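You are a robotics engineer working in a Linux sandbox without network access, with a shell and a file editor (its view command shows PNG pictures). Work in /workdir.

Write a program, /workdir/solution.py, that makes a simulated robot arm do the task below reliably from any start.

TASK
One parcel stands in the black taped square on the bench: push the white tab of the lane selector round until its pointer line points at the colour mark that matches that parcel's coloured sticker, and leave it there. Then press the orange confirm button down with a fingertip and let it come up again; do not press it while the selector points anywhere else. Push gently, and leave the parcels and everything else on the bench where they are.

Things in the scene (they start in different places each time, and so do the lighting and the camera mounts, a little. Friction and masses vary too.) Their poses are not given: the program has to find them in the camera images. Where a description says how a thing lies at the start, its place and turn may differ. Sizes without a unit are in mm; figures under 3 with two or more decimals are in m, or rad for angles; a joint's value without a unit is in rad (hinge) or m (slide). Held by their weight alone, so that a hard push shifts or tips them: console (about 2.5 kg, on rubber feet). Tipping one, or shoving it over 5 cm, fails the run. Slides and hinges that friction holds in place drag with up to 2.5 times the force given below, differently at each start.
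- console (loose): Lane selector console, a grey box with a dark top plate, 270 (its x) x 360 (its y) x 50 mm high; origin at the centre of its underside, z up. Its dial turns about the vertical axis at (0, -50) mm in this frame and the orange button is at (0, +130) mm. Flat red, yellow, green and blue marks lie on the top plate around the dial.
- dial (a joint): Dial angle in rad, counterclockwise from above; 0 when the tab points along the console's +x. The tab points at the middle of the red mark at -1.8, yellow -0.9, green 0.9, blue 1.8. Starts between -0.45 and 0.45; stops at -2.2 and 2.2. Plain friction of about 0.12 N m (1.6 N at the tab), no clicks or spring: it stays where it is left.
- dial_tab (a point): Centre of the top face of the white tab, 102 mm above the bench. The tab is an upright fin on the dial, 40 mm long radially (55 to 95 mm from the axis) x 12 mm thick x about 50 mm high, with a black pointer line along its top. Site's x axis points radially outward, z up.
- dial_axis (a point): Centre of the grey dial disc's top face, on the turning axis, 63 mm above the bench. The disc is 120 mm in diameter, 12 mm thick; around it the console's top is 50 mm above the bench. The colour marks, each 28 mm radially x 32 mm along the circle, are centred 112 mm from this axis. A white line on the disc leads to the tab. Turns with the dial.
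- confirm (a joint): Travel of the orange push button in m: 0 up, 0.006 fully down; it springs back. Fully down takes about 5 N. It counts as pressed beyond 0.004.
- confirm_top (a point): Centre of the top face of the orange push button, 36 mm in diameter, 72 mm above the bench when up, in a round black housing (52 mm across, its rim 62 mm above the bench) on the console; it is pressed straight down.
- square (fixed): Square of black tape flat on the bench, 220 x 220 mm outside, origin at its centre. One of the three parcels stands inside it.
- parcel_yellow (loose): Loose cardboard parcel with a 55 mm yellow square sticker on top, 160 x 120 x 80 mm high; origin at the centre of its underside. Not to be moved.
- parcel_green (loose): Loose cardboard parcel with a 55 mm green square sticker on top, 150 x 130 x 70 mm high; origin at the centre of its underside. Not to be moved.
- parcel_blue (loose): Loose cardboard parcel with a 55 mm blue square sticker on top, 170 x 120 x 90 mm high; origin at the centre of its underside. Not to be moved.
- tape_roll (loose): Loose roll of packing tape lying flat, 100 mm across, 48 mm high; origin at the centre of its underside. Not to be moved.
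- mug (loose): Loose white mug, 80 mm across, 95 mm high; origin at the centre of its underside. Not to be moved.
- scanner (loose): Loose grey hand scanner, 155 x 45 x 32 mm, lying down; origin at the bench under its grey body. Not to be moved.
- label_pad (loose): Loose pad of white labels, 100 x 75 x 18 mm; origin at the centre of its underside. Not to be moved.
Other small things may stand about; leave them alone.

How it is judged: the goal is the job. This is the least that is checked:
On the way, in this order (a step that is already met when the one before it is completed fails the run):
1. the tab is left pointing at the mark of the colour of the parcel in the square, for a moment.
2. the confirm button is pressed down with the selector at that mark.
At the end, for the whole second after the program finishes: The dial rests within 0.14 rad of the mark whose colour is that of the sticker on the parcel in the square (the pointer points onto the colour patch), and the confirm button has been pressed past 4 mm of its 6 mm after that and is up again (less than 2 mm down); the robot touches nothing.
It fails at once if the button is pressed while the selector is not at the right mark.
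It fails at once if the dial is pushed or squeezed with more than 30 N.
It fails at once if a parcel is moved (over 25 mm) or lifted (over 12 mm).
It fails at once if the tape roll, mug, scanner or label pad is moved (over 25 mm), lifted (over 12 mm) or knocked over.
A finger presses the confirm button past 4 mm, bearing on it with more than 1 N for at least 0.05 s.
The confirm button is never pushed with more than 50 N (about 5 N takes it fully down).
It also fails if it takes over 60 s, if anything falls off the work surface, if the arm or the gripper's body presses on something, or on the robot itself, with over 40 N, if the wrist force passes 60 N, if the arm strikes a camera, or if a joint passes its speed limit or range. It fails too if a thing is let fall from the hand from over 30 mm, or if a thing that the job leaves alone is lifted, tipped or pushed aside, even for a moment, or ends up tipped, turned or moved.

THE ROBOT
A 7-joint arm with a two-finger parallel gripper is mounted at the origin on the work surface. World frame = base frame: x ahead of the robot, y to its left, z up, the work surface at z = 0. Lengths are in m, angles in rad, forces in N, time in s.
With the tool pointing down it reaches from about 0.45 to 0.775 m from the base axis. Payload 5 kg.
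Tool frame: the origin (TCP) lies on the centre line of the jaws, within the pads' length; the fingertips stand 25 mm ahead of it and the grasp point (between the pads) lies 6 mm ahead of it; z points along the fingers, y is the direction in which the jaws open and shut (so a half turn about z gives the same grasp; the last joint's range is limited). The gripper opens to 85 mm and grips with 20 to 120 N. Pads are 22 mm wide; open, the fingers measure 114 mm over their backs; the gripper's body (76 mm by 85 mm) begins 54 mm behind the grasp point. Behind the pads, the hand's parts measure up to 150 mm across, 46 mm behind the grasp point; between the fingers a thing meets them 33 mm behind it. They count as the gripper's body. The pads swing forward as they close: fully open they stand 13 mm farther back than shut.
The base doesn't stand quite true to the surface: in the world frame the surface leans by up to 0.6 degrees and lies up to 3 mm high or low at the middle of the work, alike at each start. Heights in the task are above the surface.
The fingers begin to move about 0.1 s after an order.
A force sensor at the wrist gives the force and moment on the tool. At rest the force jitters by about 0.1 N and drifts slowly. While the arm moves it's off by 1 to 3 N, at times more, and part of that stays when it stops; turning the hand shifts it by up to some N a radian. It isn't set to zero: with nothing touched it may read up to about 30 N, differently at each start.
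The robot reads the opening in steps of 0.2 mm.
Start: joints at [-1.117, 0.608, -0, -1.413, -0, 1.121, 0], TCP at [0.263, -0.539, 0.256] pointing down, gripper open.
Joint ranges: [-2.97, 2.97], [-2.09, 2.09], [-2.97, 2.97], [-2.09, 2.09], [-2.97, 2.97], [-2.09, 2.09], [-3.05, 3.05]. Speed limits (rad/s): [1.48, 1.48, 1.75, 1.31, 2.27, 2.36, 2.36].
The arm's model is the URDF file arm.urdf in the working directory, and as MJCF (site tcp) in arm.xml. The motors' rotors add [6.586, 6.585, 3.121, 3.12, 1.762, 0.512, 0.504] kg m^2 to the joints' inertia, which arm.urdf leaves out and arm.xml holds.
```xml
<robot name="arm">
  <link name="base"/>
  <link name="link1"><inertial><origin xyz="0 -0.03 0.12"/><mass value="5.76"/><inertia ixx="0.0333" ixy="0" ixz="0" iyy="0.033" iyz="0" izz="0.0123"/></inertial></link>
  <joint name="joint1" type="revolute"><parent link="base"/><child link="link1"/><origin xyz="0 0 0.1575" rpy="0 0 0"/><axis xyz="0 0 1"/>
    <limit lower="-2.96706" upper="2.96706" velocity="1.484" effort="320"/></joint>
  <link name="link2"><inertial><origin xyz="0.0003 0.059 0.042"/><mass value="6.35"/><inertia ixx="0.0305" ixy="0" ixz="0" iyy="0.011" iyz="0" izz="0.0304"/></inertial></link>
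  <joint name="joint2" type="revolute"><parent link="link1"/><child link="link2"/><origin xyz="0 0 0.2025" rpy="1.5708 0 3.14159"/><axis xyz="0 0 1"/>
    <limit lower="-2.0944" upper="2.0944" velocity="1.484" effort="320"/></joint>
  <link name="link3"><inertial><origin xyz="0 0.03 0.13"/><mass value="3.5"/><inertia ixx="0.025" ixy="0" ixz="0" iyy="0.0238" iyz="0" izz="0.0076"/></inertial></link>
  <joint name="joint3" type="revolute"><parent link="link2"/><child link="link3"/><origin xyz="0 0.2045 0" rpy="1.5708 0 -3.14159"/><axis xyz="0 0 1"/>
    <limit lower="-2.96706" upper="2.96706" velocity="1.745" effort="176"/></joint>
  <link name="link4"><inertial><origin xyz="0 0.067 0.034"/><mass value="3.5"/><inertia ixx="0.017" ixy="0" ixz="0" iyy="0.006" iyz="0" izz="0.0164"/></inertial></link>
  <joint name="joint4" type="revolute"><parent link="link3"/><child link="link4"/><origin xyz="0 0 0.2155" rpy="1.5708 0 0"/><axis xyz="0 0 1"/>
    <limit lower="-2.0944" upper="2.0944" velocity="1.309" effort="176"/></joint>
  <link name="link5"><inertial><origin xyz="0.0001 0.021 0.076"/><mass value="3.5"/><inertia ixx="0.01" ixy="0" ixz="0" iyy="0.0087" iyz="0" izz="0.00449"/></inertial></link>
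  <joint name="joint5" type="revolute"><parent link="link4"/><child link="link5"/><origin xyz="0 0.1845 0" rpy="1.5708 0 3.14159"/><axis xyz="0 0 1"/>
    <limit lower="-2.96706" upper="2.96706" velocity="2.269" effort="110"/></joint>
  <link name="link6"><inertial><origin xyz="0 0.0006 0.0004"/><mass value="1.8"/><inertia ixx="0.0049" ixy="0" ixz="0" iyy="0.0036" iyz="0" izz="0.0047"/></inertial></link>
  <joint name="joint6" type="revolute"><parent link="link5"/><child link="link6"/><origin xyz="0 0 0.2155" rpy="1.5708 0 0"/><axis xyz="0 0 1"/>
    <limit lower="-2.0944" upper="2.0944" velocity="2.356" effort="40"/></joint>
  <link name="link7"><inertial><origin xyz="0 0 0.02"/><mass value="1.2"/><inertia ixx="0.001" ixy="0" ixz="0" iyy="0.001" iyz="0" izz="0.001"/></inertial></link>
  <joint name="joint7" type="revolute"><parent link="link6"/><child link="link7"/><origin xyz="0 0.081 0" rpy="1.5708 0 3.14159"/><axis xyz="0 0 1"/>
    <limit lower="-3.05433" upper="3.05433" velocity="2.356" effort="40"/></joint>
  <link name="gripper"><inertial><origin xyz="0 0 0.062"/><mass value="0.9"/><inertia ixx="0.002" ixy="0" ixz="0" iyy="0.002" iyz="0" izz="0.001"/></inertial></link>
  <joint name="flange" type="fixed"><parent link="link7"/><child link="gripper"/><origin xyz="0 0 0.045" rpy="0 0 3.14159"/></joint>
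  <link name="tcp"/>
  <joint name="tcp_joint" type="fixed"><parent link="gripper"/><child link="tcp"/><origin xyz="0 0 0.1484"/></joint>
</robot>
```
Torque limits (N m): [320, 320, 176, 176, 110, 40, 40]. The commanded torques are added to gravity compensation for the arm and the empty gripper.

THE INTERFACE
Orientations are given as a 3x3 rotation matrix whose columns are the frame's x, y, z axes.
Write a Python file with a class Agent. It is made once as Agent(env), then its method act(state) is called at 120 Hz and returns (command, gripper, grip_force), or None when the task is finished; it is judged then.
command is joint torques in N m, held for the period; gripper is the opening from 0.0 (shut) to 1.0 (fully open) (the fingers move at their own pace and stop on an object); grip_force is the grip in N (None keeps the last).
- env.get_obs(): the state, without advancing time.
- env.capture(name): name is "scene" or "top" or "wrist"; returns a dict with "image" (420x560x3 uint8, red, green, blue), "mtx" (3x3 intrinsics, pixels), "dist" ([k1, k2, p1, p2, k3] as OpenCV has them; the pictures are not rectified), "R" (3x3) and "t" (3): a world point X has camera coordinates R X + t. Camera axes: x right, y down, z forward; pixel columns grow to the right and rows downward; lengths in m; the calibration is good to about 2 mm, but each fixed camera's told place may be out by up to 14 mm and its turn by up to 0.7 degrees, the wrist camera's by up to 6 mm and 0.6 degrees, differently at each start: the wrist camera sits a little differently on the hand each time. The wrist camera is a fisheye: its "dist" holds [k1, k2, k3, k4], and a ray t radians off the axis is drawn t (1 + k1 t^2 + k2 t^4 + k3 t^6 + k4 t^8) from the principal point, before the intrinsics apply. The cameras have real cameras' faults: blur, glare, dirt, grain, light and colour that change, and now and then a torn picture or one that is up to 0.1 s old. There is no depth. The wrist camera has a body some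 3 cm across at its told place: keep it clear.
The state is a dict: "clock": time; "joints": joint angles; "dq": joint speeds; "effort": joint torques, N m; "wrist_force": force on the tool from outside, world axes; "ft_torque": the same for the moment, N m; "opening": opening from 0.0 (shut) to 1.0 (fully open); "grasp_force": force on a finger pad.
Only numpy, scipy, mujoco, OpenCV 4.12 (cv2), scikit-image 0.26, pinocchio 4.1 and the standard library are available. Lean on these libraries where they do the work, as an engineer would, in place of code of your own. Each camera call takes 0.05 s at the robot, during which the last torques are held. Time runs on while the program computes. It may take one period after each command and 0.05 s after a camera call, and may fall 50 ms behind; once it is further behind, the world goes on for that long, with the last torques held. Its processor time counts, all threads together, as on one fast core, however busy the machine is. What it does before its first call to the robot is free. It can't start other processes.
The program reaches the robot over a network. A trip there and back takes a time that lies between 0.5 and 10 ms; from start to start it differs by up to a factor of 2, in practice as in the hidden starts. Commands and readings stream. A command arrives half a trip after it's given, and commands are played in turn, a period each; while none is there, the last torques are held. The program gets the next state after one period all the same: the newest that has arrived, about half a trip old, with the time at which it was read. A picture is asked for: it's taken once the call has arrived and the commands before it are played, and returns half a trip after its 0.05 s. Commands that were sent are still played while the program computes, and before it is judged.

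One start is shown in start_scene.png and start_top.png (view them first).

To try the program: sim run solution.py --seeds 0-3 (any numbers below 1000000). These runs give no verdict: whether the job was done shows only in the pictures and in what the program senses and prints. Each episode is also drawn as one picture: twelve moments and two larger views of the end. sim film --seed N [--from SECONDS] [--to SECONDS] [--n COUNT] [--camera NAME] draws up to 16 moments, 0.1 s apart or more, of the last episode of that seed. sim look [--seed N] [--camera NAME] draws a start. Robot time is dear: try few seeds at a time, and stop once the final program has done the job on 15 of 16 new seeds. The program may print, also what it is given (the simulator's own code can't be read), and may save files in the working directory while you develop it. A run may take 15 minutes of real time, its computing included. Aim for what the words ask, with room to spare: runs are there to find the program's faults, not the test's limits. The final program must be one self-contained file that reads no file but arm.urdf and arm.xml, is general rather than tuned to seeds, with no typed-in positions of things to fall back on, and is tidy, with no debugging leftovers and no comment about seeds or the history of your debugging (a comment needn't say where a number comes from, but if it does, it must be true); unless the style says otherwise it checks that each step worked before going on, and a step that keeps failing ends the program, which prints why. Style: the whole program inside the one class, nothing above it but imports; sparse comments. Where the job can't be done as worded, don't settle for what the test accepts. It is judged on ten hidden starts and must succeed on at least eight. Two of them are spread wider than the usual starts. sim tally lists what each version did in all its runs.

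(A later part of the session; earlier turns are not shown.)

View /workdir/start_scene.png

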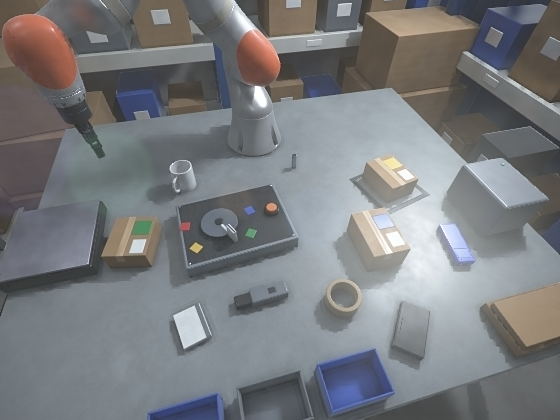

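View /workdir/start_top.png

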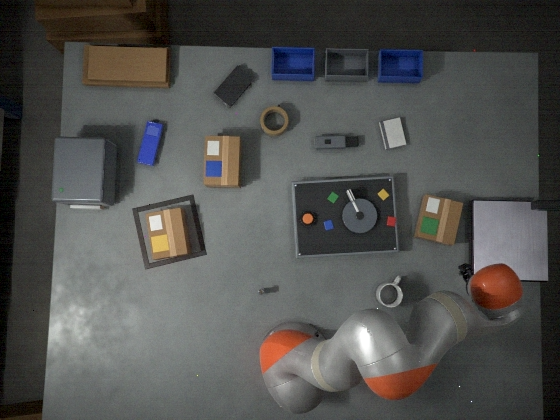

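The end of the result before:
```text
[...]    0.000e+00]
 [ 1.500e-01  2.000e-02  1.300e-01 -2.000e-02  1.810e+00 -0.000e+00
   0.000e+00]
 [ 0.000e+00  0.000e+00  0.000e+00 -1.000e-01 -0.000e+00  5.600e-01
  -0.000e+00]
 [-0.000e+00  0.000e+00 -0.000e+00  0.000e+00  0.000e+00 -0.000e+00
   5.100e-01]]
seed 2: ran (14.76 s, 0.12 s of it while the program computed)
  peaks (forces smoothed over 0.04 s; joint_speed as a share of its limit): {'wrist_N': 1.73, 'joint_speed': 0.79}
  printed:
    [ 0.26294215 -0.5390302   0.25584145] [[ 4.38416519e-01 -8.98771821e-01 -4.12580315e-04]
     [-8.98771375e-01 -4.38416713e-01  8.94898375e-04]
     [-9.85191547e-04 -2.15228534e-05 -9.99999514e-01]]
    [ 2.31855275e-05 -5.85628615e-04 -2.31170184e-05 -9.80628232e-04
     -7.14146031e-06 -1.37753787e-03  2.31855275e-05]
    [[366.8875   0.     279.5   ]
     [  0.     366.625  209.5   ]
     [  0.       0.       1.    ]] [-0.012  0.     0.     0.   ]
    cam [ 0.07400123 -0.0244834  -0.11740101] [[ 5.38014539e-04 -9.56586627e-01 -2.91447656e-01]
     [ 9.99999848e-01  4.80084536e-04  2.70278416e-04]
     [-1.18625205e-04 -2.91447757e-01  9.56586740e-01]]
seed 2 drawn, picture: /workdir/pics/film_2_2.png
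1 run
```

```bash
cd /workdir; cat > v.py <<'E'
import pickle,numpy as np,cv2
np.set_printoptions(precision=4,suppress=True,linewidth=150)
S,L=pickle.load(open('data/c0.pkl','rb'))
I=[np.median([c['image'] for c in l],axis=0).astype(np.uint8)[...,::-1] for n,l in S]
for n,l in S[:2]: print(n,l[0]['mtx'],l[0]['dist'],l[0]['R'],l[0]['t'],-l[0]['R'].T@l[0]['t'])
del I[2]
cv2.imwrite('m.png',np.vstack([np.hstack(I[:3]),np.hstack(I[3:6])]))
for r in L[::30]: print(round(r[0],2),(r[8:15]-r[1:8])*1e3,r[22:29].round(1),r[29:].round(2))
E
python v.py
```

View /workdir/m.png

```text
top [[665.525   0.    304.35 ]
 [  0.    665.525 200.225]
 [  0.      0.      1.   ]] [0.0874 0.     0.     0.     0.    ] [[ 0.0132 -0.9998  0.0142]
 [-0.9933 -0.0148 -0.1145]
 [ 0.1147 -0.0126 -0.9933]] [-0.0183  0.5631  2.3043] [0.2953 0.019  2.3536]
scene [[305.0833   0.     279.7917]
 [  0.     305.0833 209.7917]
 [  0.       0.       1.    ]] [0. 0. 0. 0. 0.] [[ 0.2379  0.9713 -0.0081]
 [ 0.7541 -0.1899 -0.6287]
 [-0.6122  0.1434 -0.7776]] [-0.1203 -0.3647  1.3944] [ 1.1573 -0.1524  0.854 ]
0.0 [0. 0. 0. 0. 0. 0. 0.] [-0.4 -0.2 -0.2  0.2 -0.1 -0.  -0. ] [ -0.69  -6.64 -25.98   1.  ]
0.56 [ 0.0208  0.2839  0.0723 -0.2005 -0.0824 -0.0157 -0.0021] [-0.1  1.2  0.2 -0.5  0.  -0.  -0. ] [ -0.64  -7.   -25.88   1.  ]
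1.06 [-0.0603  0.0384  0.0494 -1.23    0.1592 -1.0439  0.0605] [ 3.  -2.6  0.6 -1.4  0.1 -0.1 -0.1] [ -0.86  -7.36 -25.24   1.  ]
1.31 [ 0.2174 -0.1443 -0.08    0.185  -0.0818  0.1481 -0.1336] [10.4 -6.8  1.6 -4.5  0.1 -0.1 -0.3] [ -1.52  -8.57 -26.19   1.  ]
1.56 [ 0.1823 -0.2086 -0.3277 -0.2411 -0.11    0.1044 -0.2487] [13.1 -4.7  1.7 -2.3  0.2 -0.  -0.2] [ -1.42  -7.06 -26.7    1.  ]
1.81 [ 0.2131 -0.2001 -0.5057 -0.4033 -0.0073  0.2407 -0.1024] [11.9  2.1  0.8  1.8  0.   0.1  0.1] [ -0.38  -6.71 -27.03   1.  ]
2.06 [ 0.3857 -0.1619 -0.1898 -0.1915 -0.0326  0.4502 -0.0022] [ 2.8  6.3 -0.2  4.2  0.   0.2  0.1] [  0.01  -7.06 -26.86   1.  ]
2.31 [0.3887 0.0793 0.3882 0.3417 0.0602 0.3771 0.1292] [-6.8  3.3 -1.   2.4 -0.2  0.2 -0.1] [  0.63  -4.89 -26.11   1.  ]
2.56 [-0.0343  0.3493  0.3036  0.5596  0.1241 -0.0753  0.0949] [-10.   -1.7  -1.9  -1.1  -0.1   0.    0.1] [  0.17  -4.59 -25.38   1.  ]
2.81 [-0.5095  0.2531  0.156   0.4743  0.0036 -0.2842  0.0731] [-7.9 -2.9 -1.6 -1.8 -0.1 -0.1  0.1] [ -0.52  -5.   -26.27   1.  ]
3.06 [-0.3782  0.0228  0.1695  0.1423 -0.0052 -0.2338  0.0561] [ 0.1 -0.   0.1 -0.  -0.1  0.  -0. ] [ -1.03  -5.94 -26.26   1.  ]
3.31 [-0.2652 -0.0267  0.0365 -0.1203  0.041  -0.1175  0.1381] [ 0.4 -0.6 -0.1  0.1  0.   0.   0. ] [ -0.6   -6.11 -26.11   1.  ]
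3.73 [ 0.0304  0.0008 -0.0406  0.1659 -0.0297 -0.1084 -0.0529] [ 0.3 -0.7 -0.5  0.7  0.2 -0.1 -0.1] [ -0.9   -6.02 -25.94   1.  ]
3.98 [-0.0064  0.0961  0.0157 -0.0337 -0.0394 -0.0243 -0.5161] [-0.   1.9  0.1  0.1  0.  -0.1 -1.3] [ -0.65  -5.54 -25.79   0.83]
4.23 [ 0.0026  0.0261  0.0349  0.0013 -0.0398 -0.0631 -1.0185] [ 0.   1.9  0.   0.1 -0.1 -0.1 -1.7] [ -1.23  -5.38 -25.55   0.41]
4.48 [-0.0505  0.0776  0.0328 -0.0474 -0.0175 -0.0699 -1.4695] [ 0.7  1.5  0.2  0.1 -0.  -0.1 -1.2] [ -1.81  -5.13 -25.28   0.4 ]
4.73 [ 0.0285  0.0447 -0.013   0.0084  0.0146 -0.0257 -1.04  ] [ 0.1  0.  -0.1  0.2 -0.  -0.  -0.3] [ -0.85  -5.57 -25.02   0.4 ]
4.98 [ 0.017   0.0168  0.0241 -0.0013 -0.0166  0.0416  0.0074] [-0.1 -1.   0.   0.1  0.   0.1  0.6] [ -1.95  -5.67 -27.36   0.4 ]
5.23 [ 0.0016 -0.0463 -0.0343 -0.0184  0.0144  0.0643  1.0207] [-0.7 -1.  -0.2 -0.3  0.1  0.1  1.1] [ -1.99  -5.31 -26.44   0.4 ]
5.48 [ 0.0081 -0.0615 -0.0202  0.0184  0.0411  0.0757  1.4218] [-0.2 -0.6 -0.1  0.1 -0.  -0.   0.5] [ -2.38  -5.05 -26.08   0.4 ]
5.73 [-0.003  -0.0659 -0.0102 -0.0217 -0.0097  0.0516  1.2161] [-0.1 -0.1 -0.   0.1 -0.1 -0.   0. ] [ -2.23  -5.33 -25.62   0.4 ]
5.98 [-0.0108 -0.0129 -0.0873 -0.0263 -0.0316 -0.0233  0.4468] [ 0.7  0.2 -0.   0.2  0.1 -0.  -0. ] [ -2.24  -5.41 -25.41   0.4 ]
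6.42 [-0.0412  0.0819  0.0748  0.0909 -0.0245  0.0773  0.3017] [-0.2 -0.4 -0.  -0.1  0.  -0.   0.4] [ -2.04  -5.7  -25.92   0.4 ]
6.68 [-0.0062 -0.0597 -0.0418  0.0104 -0.0312 -0.0173  0.4931] [-0.2 -0.  -0.   0.1 -0.   0.   0.9] [ -2.19  -5.58 -26.32   0.01]
6.92 [ 0.0388 -0.0022 -0.0037 -0.0356 -0.0221 -0.0102  0.9223] [-0.3  0.1  0.1  0.1  0.  -0.   1.3] [ -1.72  -5.47 -25.35   0.  ]
7.18 [-0.0047 -0.0013 -0.035  -0.0205 -0.0078 -0.0237  1.2985] [ 0.4  0.2 -0.1  0.2  0.  -0.   1.4] [ -1.47  -5.01 -26.03   0.  ]
7.42 [-0.026  -0.0594  0.0363 -0.0041  0.0493 -0.0303  1.3202] [ 0.   0.4 -0.1 -0.1  0.   0.   1.3] [ -1.66  -6.32 -26.3    0.  ]
7.68 [ 0.0065 -0.0066  0.0301  0.0031  0.0051 -0.0176  1.045 ] [-0.2 -0.   0.   0.   0.  -0.   1. ] [ -0.58  -6.11 -25.8    0.  ]
7.92 [ 0.0194  0.0184 -0.0427 -0.0071 -0.0411 -0.0322  0.5994] [-0.2  0.1 -0.1  0.1  0.1  0.   0.6] [ -1.17  -6.12 -25.42   0.  ]
8.18 [ 0.0362  0.0065 -0.0394 -0.0067  0.0031  0.0252 -0.0483] [ 0.2  0.1  0.1 -0.2 -0.   0.   0.1] [ -0.73  -6.64 -25.95   0.  ]
8.43 [-0.021  -0.0019  0.0224 -0.0367 -0.0057 -0.0007 -0.6689] [-0.3 -0.   0.  -0.1 -0.   0.  -0.3] [  0.07  -7.14 -25.78   0.  ]
8.68 [ 0.0161 -0.0095 -0.0055  0.0182 -0.0066  0.0143 -1.1114] [-0.   0.3 -0.   0.2  0.  -0.  -0.6] [ -0.54  -6.39 -25.85   0.  ]
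8.93 [ 0.0109 -0.0276  0.014   0.0053  0.0074  0.0058 -1.3738] [ 0.  -0.1  0.1 -0.3 -0.1 -0.  -0.7] [ -0.9   -7.02 -26.3    0.  ]
9.18 [-0.0038  0.0482 -0.038   0.018  -0.0337  0.0029 -1.2017] [-0.4 -0.3  0.   0.  -0.  -0.  -0.3] [ -0.86  -7.05 -26.02   0.  ]
9.43 [ 0.0018 -0.0124  0.0277 -0.0307 -0.0426 -0.0398 -0.8277] [ 0.1  0.1 -0.  -0.2 -0.  -0.  -0. ] [ -0.98  -7.12 -26.     0.  ]
9.68 [-0.0419 -0.0049  0.0152 -0.0144  0.0399  0.0159 -0.3282] [ 0.1  0.3 -0.1 -0.1  0.1  0.   0. ] [ -1.14  -6.96 -25.83   0.  ]
10.11 [-0.0022  0.0409  0.1505  0.0839 -0.16    0.0501 -0.085 ] [ 0.3 -0.6 -0.  -0.   0.1  0.  -0.1] [ -1.06  -7.23 -26.14   0.  ]
10.36 [ 0.1872 -0.0159 -0.0743 -0.0591  0.025  -0.0185 -0.237 ] [ 5.5 -2.2  0.7 -0.8 -0.   0.  -0.5] [ -0.53  -8.09 -25.84   0.27]
10.61 [ 0.1634 -0.0971 -0.1324 -0.1098 -0.0058 -0.0108 -0.5263] [ 7.8 -1.9  1.1 -0.7  0.1  0.1 -0.7] [ -0.44  -8.09 -26.71   0.71]
10.86 [ 0.1859 -0.0978 -0.141  -0.1464  0.0611  0.1216 -0.6527] [ 7.7  0.1  0.9  0.6  0.1  0.1 -0.7] [ -0.94  -7.92 -25.18   1.  ]
11.11 [ 0.2546 -0.0696 -0.1359 -0.0567 -0.0007  0.2256 -0.6819] [ 5.1  2.3  0.4  2.2 -0.   0.1 -0.6] [ -2.17  -6.56 -25.3    1.  ]
11.36 [ 0.2415  0.0672  0.0538  0.053   0.0332  0.3116 -0.451 ] [ 1.5  3.7  0.1  2.5 -0.1  0.2 -0.4] [ -1.08  -7.17 -26.77   1.  ]
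11.61 [ 0.1092  0.0813  0.0543  0.22   -0.009   0.2344 -0.109 ] [-2.5  2.4 -0.7  1.3 -0.1  0.1 -0.1] [ -0.95  -5.01 -26.47   1.  ]
11.86 [-0.1016  0.1548  0.1393  0.2918  0.041   0.0273  0.2448] [-4.1  0.  -0.9 -0.5 -0.1  0.1  0.2] [ -0.77  -5.39 -25.77   1.  ]
12.11 [-0.2417  0.044   0.0441  0.1226 -0.0057 -0.1913  0.5689] [-5.1 -2.1 -0.9 -1.8 -0.1 -0.   0.4] [ -1.2   -4.48 -26.28   1.  ]
12.36 [-0.2652  0.0697  0.1095 -0.0339 -0.0208 -0.2696  0.7042] [-3.9 -1.9 -0.8 -1.6  0.1 -0.1  0.3] [ -0.99  -4.61 -25.54   1.  ]
12.61 [-0.1638 -0.0303  0.058  -0.0858  0.0268 -0.2585  0.5821] [-0.4  0.3 -0.   0.   0.1  0.  -0. ] [ -1.13  -5.94 -26.38   1.  ]
12.86 [-0.1212 -0.0859  0.0187 -0.1256  0.0069 -0.133   0.3209] [ 0.4 -0.9  0.   0.1  0.1  0.  -0. ] [ -1.07  -5.69 -26.05   1.  ]
13.22 [-0.0431 -0.2371  0.1198  0.1761 -0.1388 -0.1214 -0.0646] [ 0.2 -1.4  0.2  0.7 -0.   0.  -0. ] [ -1.28  -5.49 -25.86   1.  ]
```

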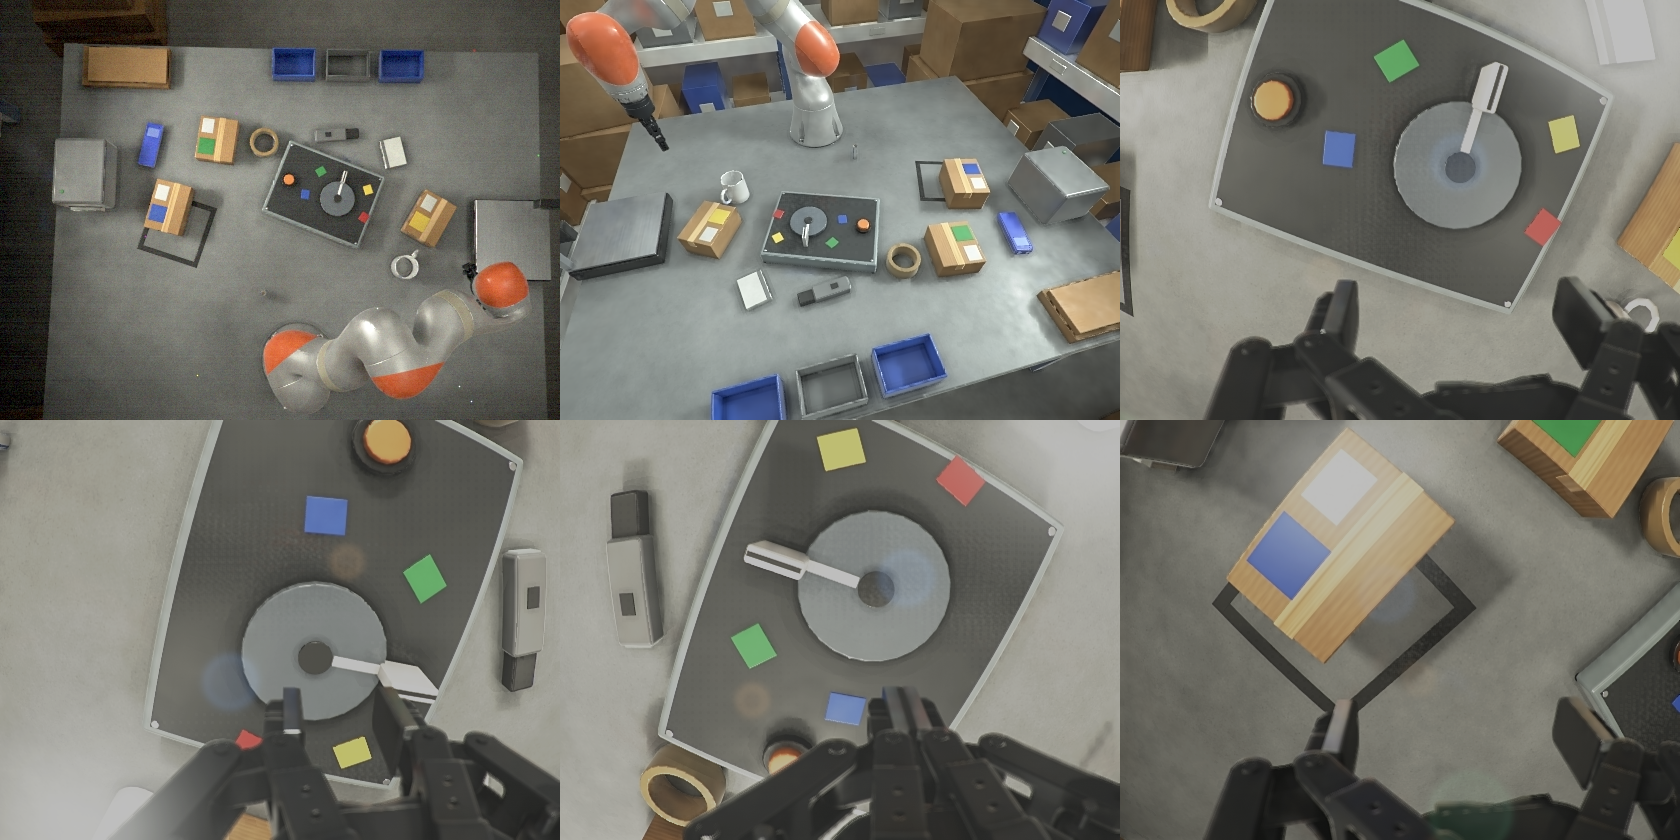

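```bash
cd /workdir; cat > solution.py <<'E'
import cv2
import mujoco
import numpy as np
from scipy.optimize import least_squares
from scipy.spatial.transform import Rotation


class Agent:
    """Sets the lane selector to the colour of the parcel in the square, then confirms."""

    class Failure(Exception):
        pass

    DT = 1 / 120
    BANDWIDTH = 16.0
    SHOULDER_Z, UPPER_ARM, FOREARM, HAND = 0.36, 0.42, 0.40, 0.2744
    FINGERTIP, STROKE = 0.025, 0.085

    # The console pose is (x, y, yaw, height offset) of the dial's axis.
    MARK_ANGLE = {"red": -1.8, "yellow": -0.9, "green": 0.9, "blue": 1.8}
    MARK_RADIUS, MARK_AREA, PLATE_Z, DISC_Z = 0.112, 0.028 * 0.032, 0.051, 0.063
    TAB_RADIUS, TAB_HALF, TAB_Z = 0.075, 0.006, 0.102
    BUTTON_XY, BUTTON_Z, BUTTON_TRAVEL = (0.0, 0.18), 0.072, 0.006
    PARCEL_SIZE, PARCEL_Z, STICKER = (0.16, 0.122), 0.08, 0.055
    SQUARE, TAPE = 0.22, 0.015
    LAB_HUE = {"red": 32, "orange": 58, "cardboard": 75, "yellow": 97, "green": 142, "blue": 287}

    LOOK_Z, HOVER_Z, PUSH_TIP_Z = 0.29, 0.165, 0.078
    PUSH_GAP, DIAL_TOLERANCE, PRESS_FORCE = 0.032, 0.04, 11.0

    def __init__(self, env):
        cv2.setNumThreads(1)
        self.env = env
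        self.model = mujoco.MjModel.from_xml_path("arm.xml")
        self.data = mujoco.MjData(self.model)
        self.state = self.pose = self.reference = None
        self.integral = np.zeros(7)
        self.opening = 1.0
        self.console = None
        self.mount = np.zeros(6)
        self.sightings = []
        self.steps = self.job()

    def act(self, state):
        self.state = state
        q, dq = np.array(state["joints"]), np.array(state["dq"])
        if self.pose is None:
            self.pose = np.r_[self.tcp(), q[0] - q[6]]
            self.hold()
        try:
            next(self.steps)
        except StopIteration:
            return None
        except self.Failure as reason:
            print("Stopped:", reason)
            return None
        self.tcp()
        mujoco.mj_comPos(self.model, self.data)
        mujoco.mj_makeM(self.model, self.data)
        inertia = np.zeros((7, 7))
        mujoco.mj_fullM(self.model, self.data, inertia)
        q_ref, dq_ref, ddq_ref = self.reference
        w, error = self.BANDWIDTH, q_ref - q
        self.integral = np.clip(self.integral + inertia @ error * 0.2 * w**3 * self.DT, -15, 15)
        torque = inertia @ (ddq_ref + w**2 * error + 1.7 * w * (dq_ref - dq)) + self.integral
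        return torque, self.opening, 20.0

    # ---- The job ----

    def job(self):
        yield from self.wait(0.1)
        square, colour = yield from self.survey()
        colour = yield from self.confirm_colour(square, colour)
        angle = yield from self.locate_console()
        yield from self.set_dial(angle, self.MARK_ANGLE[colour])
        yield from self.press_button()
        print(f"Done: selector set to {colour} and confirmed.")

    def survey(self):
        """Rough places of the console and the square, from the fixed cameras."""
        square = colour = None
        for camera in ("top", "top", "scene"):
            view = yield from self.photograph(camera, 5)
            if self.console is None:
                self.console = yield from self.find_console(view, (0.55, 0.0), 0.85)
            if square is None:
                square, colour = yield from self.read_square(view, (0.55, 0.0), 0.85)
            if self.console is not None and square is not None:
                return square, colour
        raise self.Failure("cannot find the " + ("console" if self.console is None else "taped square"))

    def confirm_colour(self, square, first_reading):
        """Reads the sticker from close by until two readings agree."""
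        readings = [first_reading]
        for turn in (0.0, -0.8, 0.8):
            view = yield from self.look_at(square, np.arctan2(square[1], square[0]) + turn, self.LOOK_Z + 0.05)
            _, colour = yield from self.read_square(view, square, 0.27)
            if colour is not None and colour in readings:
                return colour
            readings.append(colour)
        raise self.Failure(f"cannot tell the sticker's colour: read {readings}")

    def locate_console(self):
        """Views with the hand turned different ways fix both the console and the camera's mount."""
        views = []
        bearing = np.arctan2(self.console[1], self.console[0])
        for turn in (1.4, 0.0, -1.4, -0.7, 0.7):
            view = yield from self.look_at(self.console[:2], bearing + turn, self.LOOK_Z)
            marks = yield from self.find_marks(view)
            if len(marks) < 3:
                continue
            views.append(view)
            self.sightings.append((view, marks))
            if self.fit_console(self.sightings, calibrate=True) > 2.5:
                views.pop()
                self.sightings.pop()
            elif len(views) >= 3:
                angles = [a for a in map(self.read_dial, views) if a is not None]
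                if len(angles) >= 2 and np.sort(np.abs(angles - np.median(angles)))[1] < 0.03:
                    return float(np.median(angles))
        raise self.Failure("cannot measure the console and its dial with the wrist camera")

    def inspect_dial(self, near):
        bearing = np.arctan2(self.console[1], self.console[0])
        yaw = bearing + np.clip(self.pose[3] - bearing, -1.5, 1.5)
        for turn in (0.0, 0.7, -0.7):
            view = yield from self.look_at(self.console[:2], yaw + turn, self.LOOK_Z)
            marks = yield from self.find_marks(view)
            if len(marks) >= 3 and self.fit_console([(view, marks)], calibrate=False) < 2.5:
                angle = self.read_dial(view)
                if angle is not None:
                    return angle
        raise self.Failure(f"cannot see the pointer, expected near {near:.2f} rad")

    def set_dial(self, angle, target):
        for _ in range(3):
            yield from self.push_tab(angle, target)
            angle = yield from self.inspect_dial(target)
            print(f"Pointer at {angle:.3f} rad, mark at {target:.3f} rad.")
            if abs(angle - target) < self.DIAL_TOLERANCE:
                return
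        raise self.Failure("the dial will not settle at its mark; the button was not pressed")

    def push_tab(self, start, target):
        """Lowers the parted fingers either side of the tab and pushes it round with one pad."""
        x, y, yaw, height = self.console
        middle = yaw + (start + target) / 2 - np.arctan2(y, x)
        flip = -np.pi * np.round(middle / np.pi)
        slack = np.sign(target - start) * (self.PUSH_GAP / 2 - self.TAB_HALF)
        low = height + self.PUSH_TIP_Z + self.FINGERTIP

        def beside(angle, shift, z):
            return np.r_[(x, y) + self.turn(yaw + angle) @ (self.TAB_RADIUS, shift), z, yaw + angle + flip]

        self.opening = self.PUSH_GAP / self.STROKE
        yield from self.travel(beside(start, 0, self.HOVER_Z))
        yield from self.await_fingers()
        free = yield from self.move(beside(start, 0, low), 1.4, limit=9)
        if free:
            free = yield from self.move(beside(start, slack, low), 0.7, limit=12)
        if free:
            free = yield from self.follow(lambda u: beside(start + u * (target - start), slack, low),
                                          0.8 + 1.7 * abs(target - start), limit=12)
            yield from self.wait(0.2)
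            yield from self.move(beside(self.pose[3] - flip - yaw, 0, low), 0.5)
        if not free:
            print("Met more resistance than expected at the tab; backing off.")
        yield from self.move(np.r_[self.pose[:2], self.HOVER_Z, self.pose[3]], 0.8)

    def press_button(self):
        xy = self.console[:2] + self.turn(self.console[2]) @ self.BUTTON_XY
        top = self.console[3] + self.BUTTON_Z + self.FINGERTIP
        yaw = self.pose[3]
        self.opening = 0.0
        yield from self.travel(np.r_[xy, self.HOVER_Z, yaw])
        yield from self.await_fingers()
        for _ in range(2):
            if not (yield from self.move(np.r_[xy, top + 0.012, yaw], 1.2, limit=9)):
                break
            yield from self.wait(0.3)
            unloaded = yield from self.mean_lift(0.2)
            lift = 0.0
            while lift < self.PRESS_FORCE and self.pose[2] > top - self.BUTTON_TRAVEL - 0.012:
                self.pose[2] -= 0.008 * self.DT
                self.hold()
                yield
                lift += 0.4 * (self.state["wrist_force"][2] - unloaded - lift)
            held = (yield from self.mean_lift(0.3)) - unloaded
            depth = top - self.tcp()[2]
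            yield from self.move(np.r_[xy, top + 0.012, yaw], 0.9)
            print(f"Pressed with {held:.1f} N, {depth * 1000:.1f} mm below the button's expected top.")
            if held > 7.0 and abs(depth - self.BUTTON_TRAVEL) < 0.007:
                yield from self.move(np.r_[xy, self.HOVER_Z, yaw], 0.8)
                yield from self.wait(0.3)
                return
        yield from self.move(np.r_[xy, self.HOVER_Z, yaw], 1.0)
        raise self.Failure("could not feel the button go down to its stop")

    # ---- Motion: a pose is (x, y, z, yaw) of the TCP, with the tool pointing down ----

    def tcp(self):
        self.data.qpos[:] = self.state["joints"]
        mujoco.mj_kinematics(self.model, self.data)
        return self.data.site("tcp").xpos.copy()

    def joints_for(self, pose):
        x, y, z, yaw = pose
        a, b = self.UPPER_ARM, self.FOREARM
        out, up = np.hypot(x, y), z + self.HAND - self.SHOULDER_Z
        elbow = np.arccos(np.clip((out**2 + up**2 - a**2 - b**2) / (2 * a * b), -1, 1))
        shoulder = np.arctan2(out, up) - np.arctan2(b * np.sin(elbow), a + b * np.cos(elbow))
        base = np.arctan2(y, x)
        return np.array([base, shoulder, 0, -elbow, 0, np.pi - shoulder - elbow, base - yaw])

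    def hold(self):
        self.reference = self.joints_for(self.pose), np.zeros(7), np.zeros(7)

    def wait(self, seconds):
        for _ in range(round(seconds / self.DT)):
            yield

    def mean_lift(self, seconds):
        readings = []
        for _ in self.wait(seconds):
            yield
            readings.append(self.state["wrist_force"][2])
        return np.mean(readings)

    def await_fingers(self):
        for _ in self.wait(2.0):
            if abs(self.state["opening"] - self.opening) < 0.025:
                return
            yield
        raise self.Failure("the fingers did not reach their opening")

    def follow(self, path, seconds, limit=np.inf):
        """Runs along path(0..1); stops and returns False if the wrist force jumps by more than limit."""
        samples = np.array([self.joints_for(path(u)) for u in np.linspace(0, 1, 21)])
        if (np.abs(samples) > self.model.jnt_range[:, 1] - 0.02).any() or (samples[:, 3] > -0.2).any():
            raise self.Failure("a pose the job needs is out of the arm's reach")
        # A minimum-jerk move peaks at 1.875 times its mean speed.
        peak = 1.875 * 20 * np.abs(np.diff(samples, axis=0)).max(axis=0)
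        seconds = max(seconds, (peak / (0.7 * np.array([1.48, 1.48, 1.75, 1.31, 2.27, 2.36, 2.36]))).max())
        count = int(np.ceil(seconds / self.DT))

        def at(step):
            u = min(max(step / count, 0.0), 1.0)
            return path(u**3 * (10 - 15 * u + 6 * u**2))

        force, baseline = np.array(self.state["wrist_force"]), np.array(self.state["wrist_force"])
        before = now = self.joints_for(at(0))
        for step in range(count + 1):
            after = self.joints_for(at(step + 1))
            self.pose = at(step)
            self.reference = now, (after - before) / (2 * self.DT), (after - 2 * now + before) / self.DT**2
            before, now = now, after
            yield
            force += 0.4 * (self.state["wrist_force"] - force)
            baseline += 0.5 * self.DT * (force - baseline)
            if np.linalg.norm(force - baseline) > limit:
                self.pose[:3] = self.tcp()
                self.hold()
                return False
        self.hold()
        return True

    def move(self, goal, seconds, limit=np.inf):
        start = self.pose.copy()
        return (yield from self.follow(lambda u: start + u * (goal - start), seconds, limit))

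    def travel(self, goal):
        """Moves above everything on the bench, swinging round the base."""
        start, end = (np.r_[np.hypot(*p[:2]), np.arctan2(p[1], p[0]), p[2:]] for p in (self.pose, goal))

        def path(u):
            radius, bearing, z, yaw = start + u * (end - start)
            return np.array([radius * np.cos(bearing), radius * np.sin(bearing), z, yaw])

        if not (yield from self.follow(path, 1.0, limit=25)):
            raise self.Failure("the hand met an obstacle")

    def look_at(self, xy, yaw, z):
        """The wrist camera's free view is centred about 30 mm along the tool's x and 25 mm against its y."""
        place = xy - self.turn(yaw) @ (0.03, 0.025)
        radius = np.hypot(*place)
        self.opening = 1.0
        yield from self.travel(np.r_[place * np.clip(radius, 0.40, 0.72) / radius, z, yaw])
        yield from self.wait(0.3)
        return (yield from self.photograph("wrist", 3))

    # ---- Vision ----

    @staticmethod
    def turn(angle):
        return np.array([[np.cos(angle), -np.sin(angle)], [np.sin(angle), np.cos(angle)]])

    def photograph(self, camera, count):
        """The median of several frames, white-balanced on the grey bench, in Lab colours."""
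        frames = []
        for _ in range(count):
            view = self.env.capture(camera)
            frames.append(view["image"])
            yield from self.wait(0.05)
        image = np.sort(frames, axis=0)[count // 2].astype(np.float32) + 1
        sample = image[::4, ::4].reshape(-1, 3)
        image /= np.median(sample / sample.mean(axis=1, keepdims=True), axis=0)
        lab = cv2.cvtColor(np.clip(image / 256, 0, 1), cv2.COLOR_RGB2Lab)
        yield from self.wait(0.05)
        return dict(view, lab=lab, wrist=camera == "wrist")

    def project(self, view, points, mount=None):
        rays = points @ np.asarray(view["R"]).T + view["t"]
        k = np.asarray(view["dist"])
        if view["wrist"]:
            mount = self.mount if mount is None else mount
            rays = rays @ Rotation.from_rotvec(mount[:3]).as_matrix().T + mount[3:]
            off_axis = np.hypot(rays[..., 0], rays[..., 1]) + 1e-9
            t = np.arctan2(off_axis, rays[..., 2])
            scale = t * np.polyval(np.r_[k[3::-1], 1], t * t) / off_axis
            x, y = rays[..., 0] * scale, rays[..., 1] * scale
        else:
            depth = np.maximum(rays[..., 2], 0.01)
            u, v = rays[..., 0] / depth, rays[..., 1] / depth
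            r2 = u * u + v * v
            scale = np.polyval([k[4], k[1], k[0], 1], r2)
            x = u * scale + 2 * k[2] * u * v + k[3] * (r2 + 2 * u * u)
            y = v * scale + 2 * k[3] * u * v + k[2] * (r2 + 2 * v * v)
        m = np.asarray(view["mtx"])
        return np.stack([m[0, 0] * x + m[0, 2], m[1, 1] * y + m[1, 2]], axis=-1)

    def sample(self, view, points):
        pixels = self.project(view, points).astype(np.float32)
        return cv2.remap(view["lab"], pixels, None, cv2.INTER_LINEAR, borderValue=(0, 0, 0))

    def plan_view(self, view, centre, half, z, cell):
        """The picture laid on the plane at height z (columns along x, rows along y), and each cell's place."""
        steps = np.arange(-round(half / cell), round(half / cell) + 1) * cell
        x, y = np.meshgrid(centre[0] + steps, centre[1] + steps)
        points = np.dstack([x, y, np.full_like(x, z)])
        return self.sample(view, points), points

    def tint(self, lab, colour):
        hue = np.radians(self.LAB_HUE[colour])
        along = lab[..., 1] * np.cos(hue) + lab[..., 2] * np.sin(hue)
        across = lab[..., 2] * np.cos(hue) - lab[..., 1] * np.sin(hue)
        return np.maximum(along - np.abs(across), 0).astype(np.float32)

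    @staticmethod
    def shifted(image, dx, dy):
        """Each cell takes the value found (dx, dy) cells from it."""
        return cv2.warpAffine(image, np.float32([[1, 0, -round(dx)], [0, 1, -round(dy)]]),
                              image.shape[::-1], flags=cv2.INTER_NEAREST)

    def best_fit(self, image, angles, score_of):
        """Best (score, row, column, angle) of a pattern that score_of detects when it lies along the axes."""
        size = image.shape[::-1]
        middle = ((size[0] - 1) / 2, (size[1] - 1) / 2)
        best = (-np.inf, 0, 0, 0.0)
        for angle in angles:
            warp = cv2.getRotationMatrix2D(middle, np.degrees(angle), 1)
            _, score, _, place = cv2.minMaxLoc(score_of(cv2.warpAffine(image, warp, size)))
            if score > best[0]:
                column, row = np.clip(cv2.invertAffineTransform(warp) @ (*place, 1), 0, size[0] - 1)
                best = (score, round(row), round(column), angle)
            yield
        return best

    def mark_offset(self, colour):
        return self.turn(self.MARK_ANGLE[colour])[:, 0] * self.MARK_RADIUS

    def find_console(self, view, centre, half, yaws=None):
        """Matches the pattern of the four marks and the button."""
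        cell = 0.005
        lab, points = self.plan_view(view, centre, half, self.PLATE_Z, cell)
        offsets = {colour: self.mark_offset(colour) for colour in self.MARK_ANGLE}
        offsets["orange"] = np.array(self.BUTTON_XY)
        spots = {}
        for colour in offsets:
            tint = self.tint(lab, colour)
            spot = cv2.morphologyEx(cv2.blur(tint, (3, 3)), cv2.MORPH_TOPHAT, np.ones((11, 11), np.uint8))
            spots[colour] = cv2.GaussianBlur(np.minimum(spot / 15, 1), (0, 0), 1.2)
            yield
        best, pose = 2.7, None
        for yaw in np.arange(-np.pi, np.pi, 0.06) if yaws is None else yaws:
            total = sum(self.shifted(spots[c], *self.turn(yaw) @ offsets[c] / cell) for c in offsets)
            _, score, _, (column, row) = cv2.minMaxLoc(total)
            if score > best:
                best, pose = score, np.r_[points[row, column, :2], yaw, 0.0]
            yield
        return pose

    def find_marks(self, view):
        """Pixel centres of the marks that are fully visible."""
        rough = yield from self.find_console(view, self.console[:2], 0.26,
                                             self.console[2] + np.linspace(-0.15, 0.15, 7))
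        marks, cell = {}, 0.001
        for colour in self.MARK_ANGLE if rough is not None else ():
            centre = rough[:2] + self.turn(rough[2]) @ self.mark_offset(colour)
            lab, points = self.plan_view(view, centre, 0.035, self.PLATE_Z + self.console[3], cell)
            tint = cv2.GaussianBlur(self.tint(lab, colour), (0, 0), 1)
            inside, outside = np.median(tint[27:44, 27:44]), np.median(tint)
            _, labels = cv2.connectedComponents((tint > (inside + outside) / 2).astype(np.uint8))
            patch = labels == labels[35, 35]
            if inside > outside + 6 and 0.78 < patch.sum() * cell**2 / self.MARK_AREA < 1.25:
                marks[colour] = self.project(view, points[patch].mean(axis=0))
            yield
        return marks

    def fit_console(self, sightings, calibrate):
        """Fits the console's pose (and the camera's mount error); keeps a good fit and returns its pixel error."""
        prior = np.r_[self.console[:3], 0.0, np.zeros(6)] if calibrate else np.r_[self.console, self.mount]
        spread = np.r_[1, 1, 10, 0.002, [0.006] * 3, [0.004] * 3]
        free = 10 if calibrate else 3

        def residuals(values):
            p = np.r_[values, prior[free:]]
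            errors = []
            for view, marks in sightings:
                xy = p[:2] + np.array([self.mark_offset(c) for c in marks]) @ self.turn(p[2]).T
                points = np.c_[xy, np.full(len(xy), self.PLATE_Z + p[3])]
                errors.append((self.project(view, points, p[4:]) - list(marks.values())).ravel())
            return np.concatenate(errors + [0.7 * (p - prior) / spread])

        fit = least_squares(residuals, prior[:free], method="lm", x_scale=0.01, max_nfev=80)
        error = np.sqrt(2 * np.mean(fit.fun[:-10] ** 2))
        if error < 2.5:
            values = np.r_[fit.x, prior[free:]]
            self.console, self.mount = values[:4], values[4:]
        return error

    def read_dial(self, view):
        """Finds the white line on the disc, then refines on the tab's black pointer line."""
        x, y, yaw, height = self.console

        def lightness(angles, radii, shift, z):
            c, s = np.cos(yaw + angles)[:, None], np.sin(yaw + angles)[:, None]
            px, py = x + radii * c - shift * s, y + radii * s + shift * c
            return self.sample(view, np.dstack([px, py, np.full_like(px, z + height)]))[..., 0]

        def ridge(angles, radii, width, z, sign):
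            line, left, right = (sign * lightness(angles, radii, d, z) for d in (0, width, -width))
            return np.mean(line - np.maximum(left, right), axis=1)

        angles = np.arange(-2.3, 2.3, 0.01)
        white = ridge(angles, np.linspace(0.02, 0.05, 16), 0.008, self.DISC_Z, 1)
        if white.max() < 3:
            return None
        strong = (white > 0.6 * white.max()) & (np.abs(angles - angles[white.argmax()]) < 0.2)
        angles = angles[strong].mean() + np.arange(-0.08, 0.08, 0.003)
        black = ridge(angles, np.linspace(0.062, 0.088, 14), 0.0035, self.TAB_Z, -1)
        if black.max() < 3:
            return None
        return float(angles[black > 0.7 * black.max()].mean())

    def read_square(self, view, centre, half):
        """Centre of the taped square and the sticker colour of the parcel in it; None for what is not seen."""
        cell = 0.004
        lab, points = self.plan_view(view, centre, half, 0.0, cell)
        light = cv2.GaussianBlur(np.log(lab[..., 0] + 10), (0, 0), 0.7)
        side = (self.SQUARE - self.TAPE) / cell
        flank, length = self.TAPE / cell, 2 * round(side / 2) + 1

        def outline(image):
            total = 0
            for dx, dy in ((1, 0), (0, 1)):
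                along = cv2.blur(image, (1 + 4 * dy, 1 + 4 * dx))
                flanks = np.minimum(*(self.shifted(along, s * dx * flank, s * dy * flank) for s in (1, -1)))
                tape = np.clip((flanks - along) / 0.2, 0, 1) * (along > 2.35)
                tape = np.sqrt(np.maximum(cv2.blur(tape, (length if dy else 1, length if dx else 1)), 0))
                total = total + sum(self.shifted(tape, s * dx * side / 2, s * dy * side / 2) for s in (1, -1))
            return total / 4

        score, row, column, _ = yield from self.best_fit(light, np.arange(-np.pi / 4, np.pi / 4, 0.04), outline)
        if score < 0.4:
            return None, None
        square = points[row, column, :2]
        return square, (yield from self.read_sticker(view, square))

    def read_sticker(self, view, square):
        """Fits a parcel's outline close to the square's centre and looks for the sticker within it."""
        cell = 0.004
        lab, points = self.plan_view(view, square, 0.24, self.PARCEL_Z, cell)
        lab = cv2.blur(lab, (3, 3))
        coloured = np.clip((np.hypot(lab[..., 1], lab[..., 2]) - 7) / 8, 0, 1)
        distance = np.linalg.norm(points[..., :2] - square, axis=-1).astype(np.float32)
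        box = tuple(2 * round(s / cell / 2) + 1 for s in self.PARCEL_SIZE)
        score, row, column, angle = yield from self.best_fit(
            coloured, np.arange(0, np.pi, 0.08),
            lambda image: (cv2.blur(image, box) - distance) * (distance < 0.125))
        if score < 0.5:
            return None
        local = (points[..., :2] - points[row, column, :2]) @ self.turn(angle)
        parcel = (np.abs(local) < np.array(self.PARCEL_SIZE) / 2).all(axis=-1)
        hue = np.degrees(np.arctan2(lab[..., 2], lab[..., 1])) % 360
        chroma = np.hypot(lab[..., 1], lab[..., 2])
        cardboard = parcel & (chroma > 10) & (hue < 115)
        if not cardboard.any():
            return None
        yellow = (hue < 115) & (hue > np.median(hue[cardboard]) + 4) & (chroma > 1.3 * np.median(chroma[cardboard]))
        masks = {"yellow": yellow,
                 "green": (chroma > 12) & (hue > 122) & (hue < 180),
                 "blue": (chroma > 12) & (hue > 245) & (hue < 315)}
        core = round(0.7 * self.STICKER / cell)
        cover = {c: cv2.blur((m & parcel).astype(np.float32), (core, core)).max() for c, m in masks.items()}
        colour = max(cover, key=cover.get)
        return colour if cover[colour] > 0.6 else None
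E
for s in $(seq 7 30); do sim look --seed $s --camera top; done | tail -1; ls pics
```

```text
picture: /workdir/pics/look_31.png
film_2_2.png
look_1.png
look_10.png
look_11.png
look_12.png
look_13.png
look_14.png
look_15.png
look_16.png
look_17.png
look_18.png
look_19.png
look_2.png
look_20.png
look_21.png
look_22.png
look_23.png
look_24.png
look_25.png
look_26.png
look_27.png
look_28.png
look_29.png
look_3.png
look_30.png
look_31.png
look_4.png
look_5.png
look_6.png
look_7.png
look_8.png
look_9.png
```

```bash
cd /workdir; cat > off.py <<'E'
import pickle,numpy as np,cv2,time,sys
from solution import Agent
np.set_printoptions(precision=4,suppress=True,linewidth=150)
S,L=pickle.load(open('data/c0.pkl','rb'))
def run(g):
    try:
        while True: next(g)
    except StopIteration as e: return e.value
class E:
    def __init__(s,l): s.l=l;s.i=-1
    def capture(s,n): s.i+=1; return s.l[s.i%len(s.l)]
def view(a,n,l):
    a.env=E(l); return run(a.photograph(n,len(l)))
if __name__=='__main__':
  a=Agent(None)
  for i in (1,0):
    v=view(a,*S[i]); t=time.time(); a.console=run(a.find_console(v,(.55,0),.85)); print(a.console,time.time()-t); sq,c=run(a.read_square(v,(.55,0),.85)); print(sq,c,time.time()-t)
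  print(run(a.read_square(view(a,*S[6]),sq,.27)))
  V=[view(a,*S[i]) for i in (3,4,5)]
  for v in V:
    m=run(a.find_marks(v)); a.sightings.append((v,m)); t=time.time(); print(list(m),a.fit_console(a.sightings,True),a.console,a.mount,time.time()-t)
  print([a.read_dial(v) for v in V])
  out=[]
  for i in [j for j in range(1,32) if j!=7]:
    im=cv2.imread(f'pics/look_{i}.png'); v=view(a,'top',[dict(S[0][1][0],image=im[...,::-1])])
    con=run(a.find_console(v,(.55,0),.85)); sq,c=run(a.read_square(v,(.55,0),.85))
    P=lambda xy,z: tuple(a.project(v,np.r_[xy,z]).round().astype(int).tolist())
    if con is not None:
        cv2.line(im,P(con[:2],.05),P(con[:2]+a.turn(con[2])@(0,.18),.05),(255,0,255),1)
    if sq is not None: cv2.circle(im,P(sq,0),4,(0,0,255),-1)
    im=im[90:310,90:490].copy(); cv2.putText(im,f'{i} {c}',(5,20),0,.7,(255,255,255),2); out.append(im); print(i,con,sq,c)
  cv2.imwrite('m.png',np.vstack([np.hstack(out[k:k+5]) for k in range(0,30,5)]))
E
python off.py
```

View /workdir/m.png

```text
[ 0.55   -0.115  -0.3216  0.    ] 1.4840292930603027
[0.442 0.436] blue 3.0562257766723633
[ 0.57   -0.125  -0.3816  0.    ] 0.16985011100769043
[0.462 0.436] blue 0.9020576477050781
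(array([0.442, 0.424]), 'blue')
['red', 'yellow', 'green', 'blue'] 0.2529134753473332 [ 0.5457 -0.1298 -0.3638  0.0001] [ 0.0008  0.      0.      0.      0.0001 -0.0005] 0.016502857208251953
['yellow', 'green', 'blue'] 0.28920410858484985 [ 0.5505 -0.1281 -0.3635  0.0001] [-0.0017  0.0009  0.0002  0.0013  0.0039  0.0007] 0.026625871658325195
['red', 'yellow', 'green', 'blue'] 0.3571628310902219 [ 0.5508 -0.128  -0.3623  0.    ] [-0.0017  0.0021  0.0014  0.0009  0.0041  0.0011] 0.037201881408691406
[0.08099999999994953, 0.08099999999994953, 0.0864999999999493]
1 [ 0.53   -0.095   0.3984  0.    ] [0.47  0.424] yellow
2 [ 0.57   -0.125  -0.3816  0.    ] [0.462 0.436] blue
3 [ 0.495  -0.135   0.0984  0.    ] [0.462 0.32 ] yellow
4 [ 0.495  -0.11   -0.5616  0.    ] [0.414 0.4  ] green
5 [ 0.6    -0.045  -0.2616  0.    ] [0.466 0.408] yellow
6 [ 0.575  -0.115  -0.0816  0.    ] [0.506 0.4  ] blue
8 [ 0.49   -0.025  -0.2616  0.    ] [0.51 0.38] yellow
9 [ 0.515  -0.005   0.2784  0.    ] [0.51  0.372] yellow
10 [ 0.515  -0.185   0.3384  0.    ] [0.498 0.412] None
11 [ 0.625  -0.11   -0.2616  0.    ] [0.514 0.364] yellow
12 None [ 0.406 -0.524] None
13 [ 0.525  -0.04   -0.3816  0.    ] [0.462 0.416] yellow
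14 [ 0.54   -0.115  -0.3816  0.    ] [0.462 0.468] blue
15 [ 0.62   -0.095   0.5184  0.    ] [0.546 0.368] yellow
16 [ 0.48   -0.04   -0.5016  0.    ] [0.47  0.368] yellow
17 [ 0.565  -0.115  -0.1416  0.    ] [0.438 0.36 ] yellow
18 [ 0.565  -0.16   -0.0816  0.    ] [0.474 0.344] green
19 [ 0.59   -0.07   -0.3816  0.    ] [0.51  0.432] None
20 [ 0.5    -0.06   -0.6216  0.    ] [0.438 0.412] green
21 [ 0.59   -0.09    0.0384  0.    ] [0.458 0.336] blue
22 [ 0.56   -0.12   -0.4416  0.    ] [0.442 0.412] blue
23 [ 0.58   -0.115   0.3984  0.    ] [0.466 0.372] green
24 [ 0.575  -0.095  -0.5616  0.    ] [0.47  0.416] blue
25 [ 0.55   -0.175   0.0384  0.    ] [0.386 0.392] green
26 [ 0.6    -0.04    0.5784  0.    ] [0.474 0.416] blue
27 [ 0.52   -0.11    0.3984  0.    ] [0.498 0.36 ] green
28 [ 0.56   -0.105  -0.0216  0.    ] [0.51  0.376] blue
29 [ 0.565  -0.04   -0.3816  0.    ] [0.346 0.396] green
30 [ 0.465  -0.185  -0.3216  0.    ] [0.45 0.38] yellow
31 [ 0.575  -0.135   0.0984  0.    ] [0.354 0.448] blue
```

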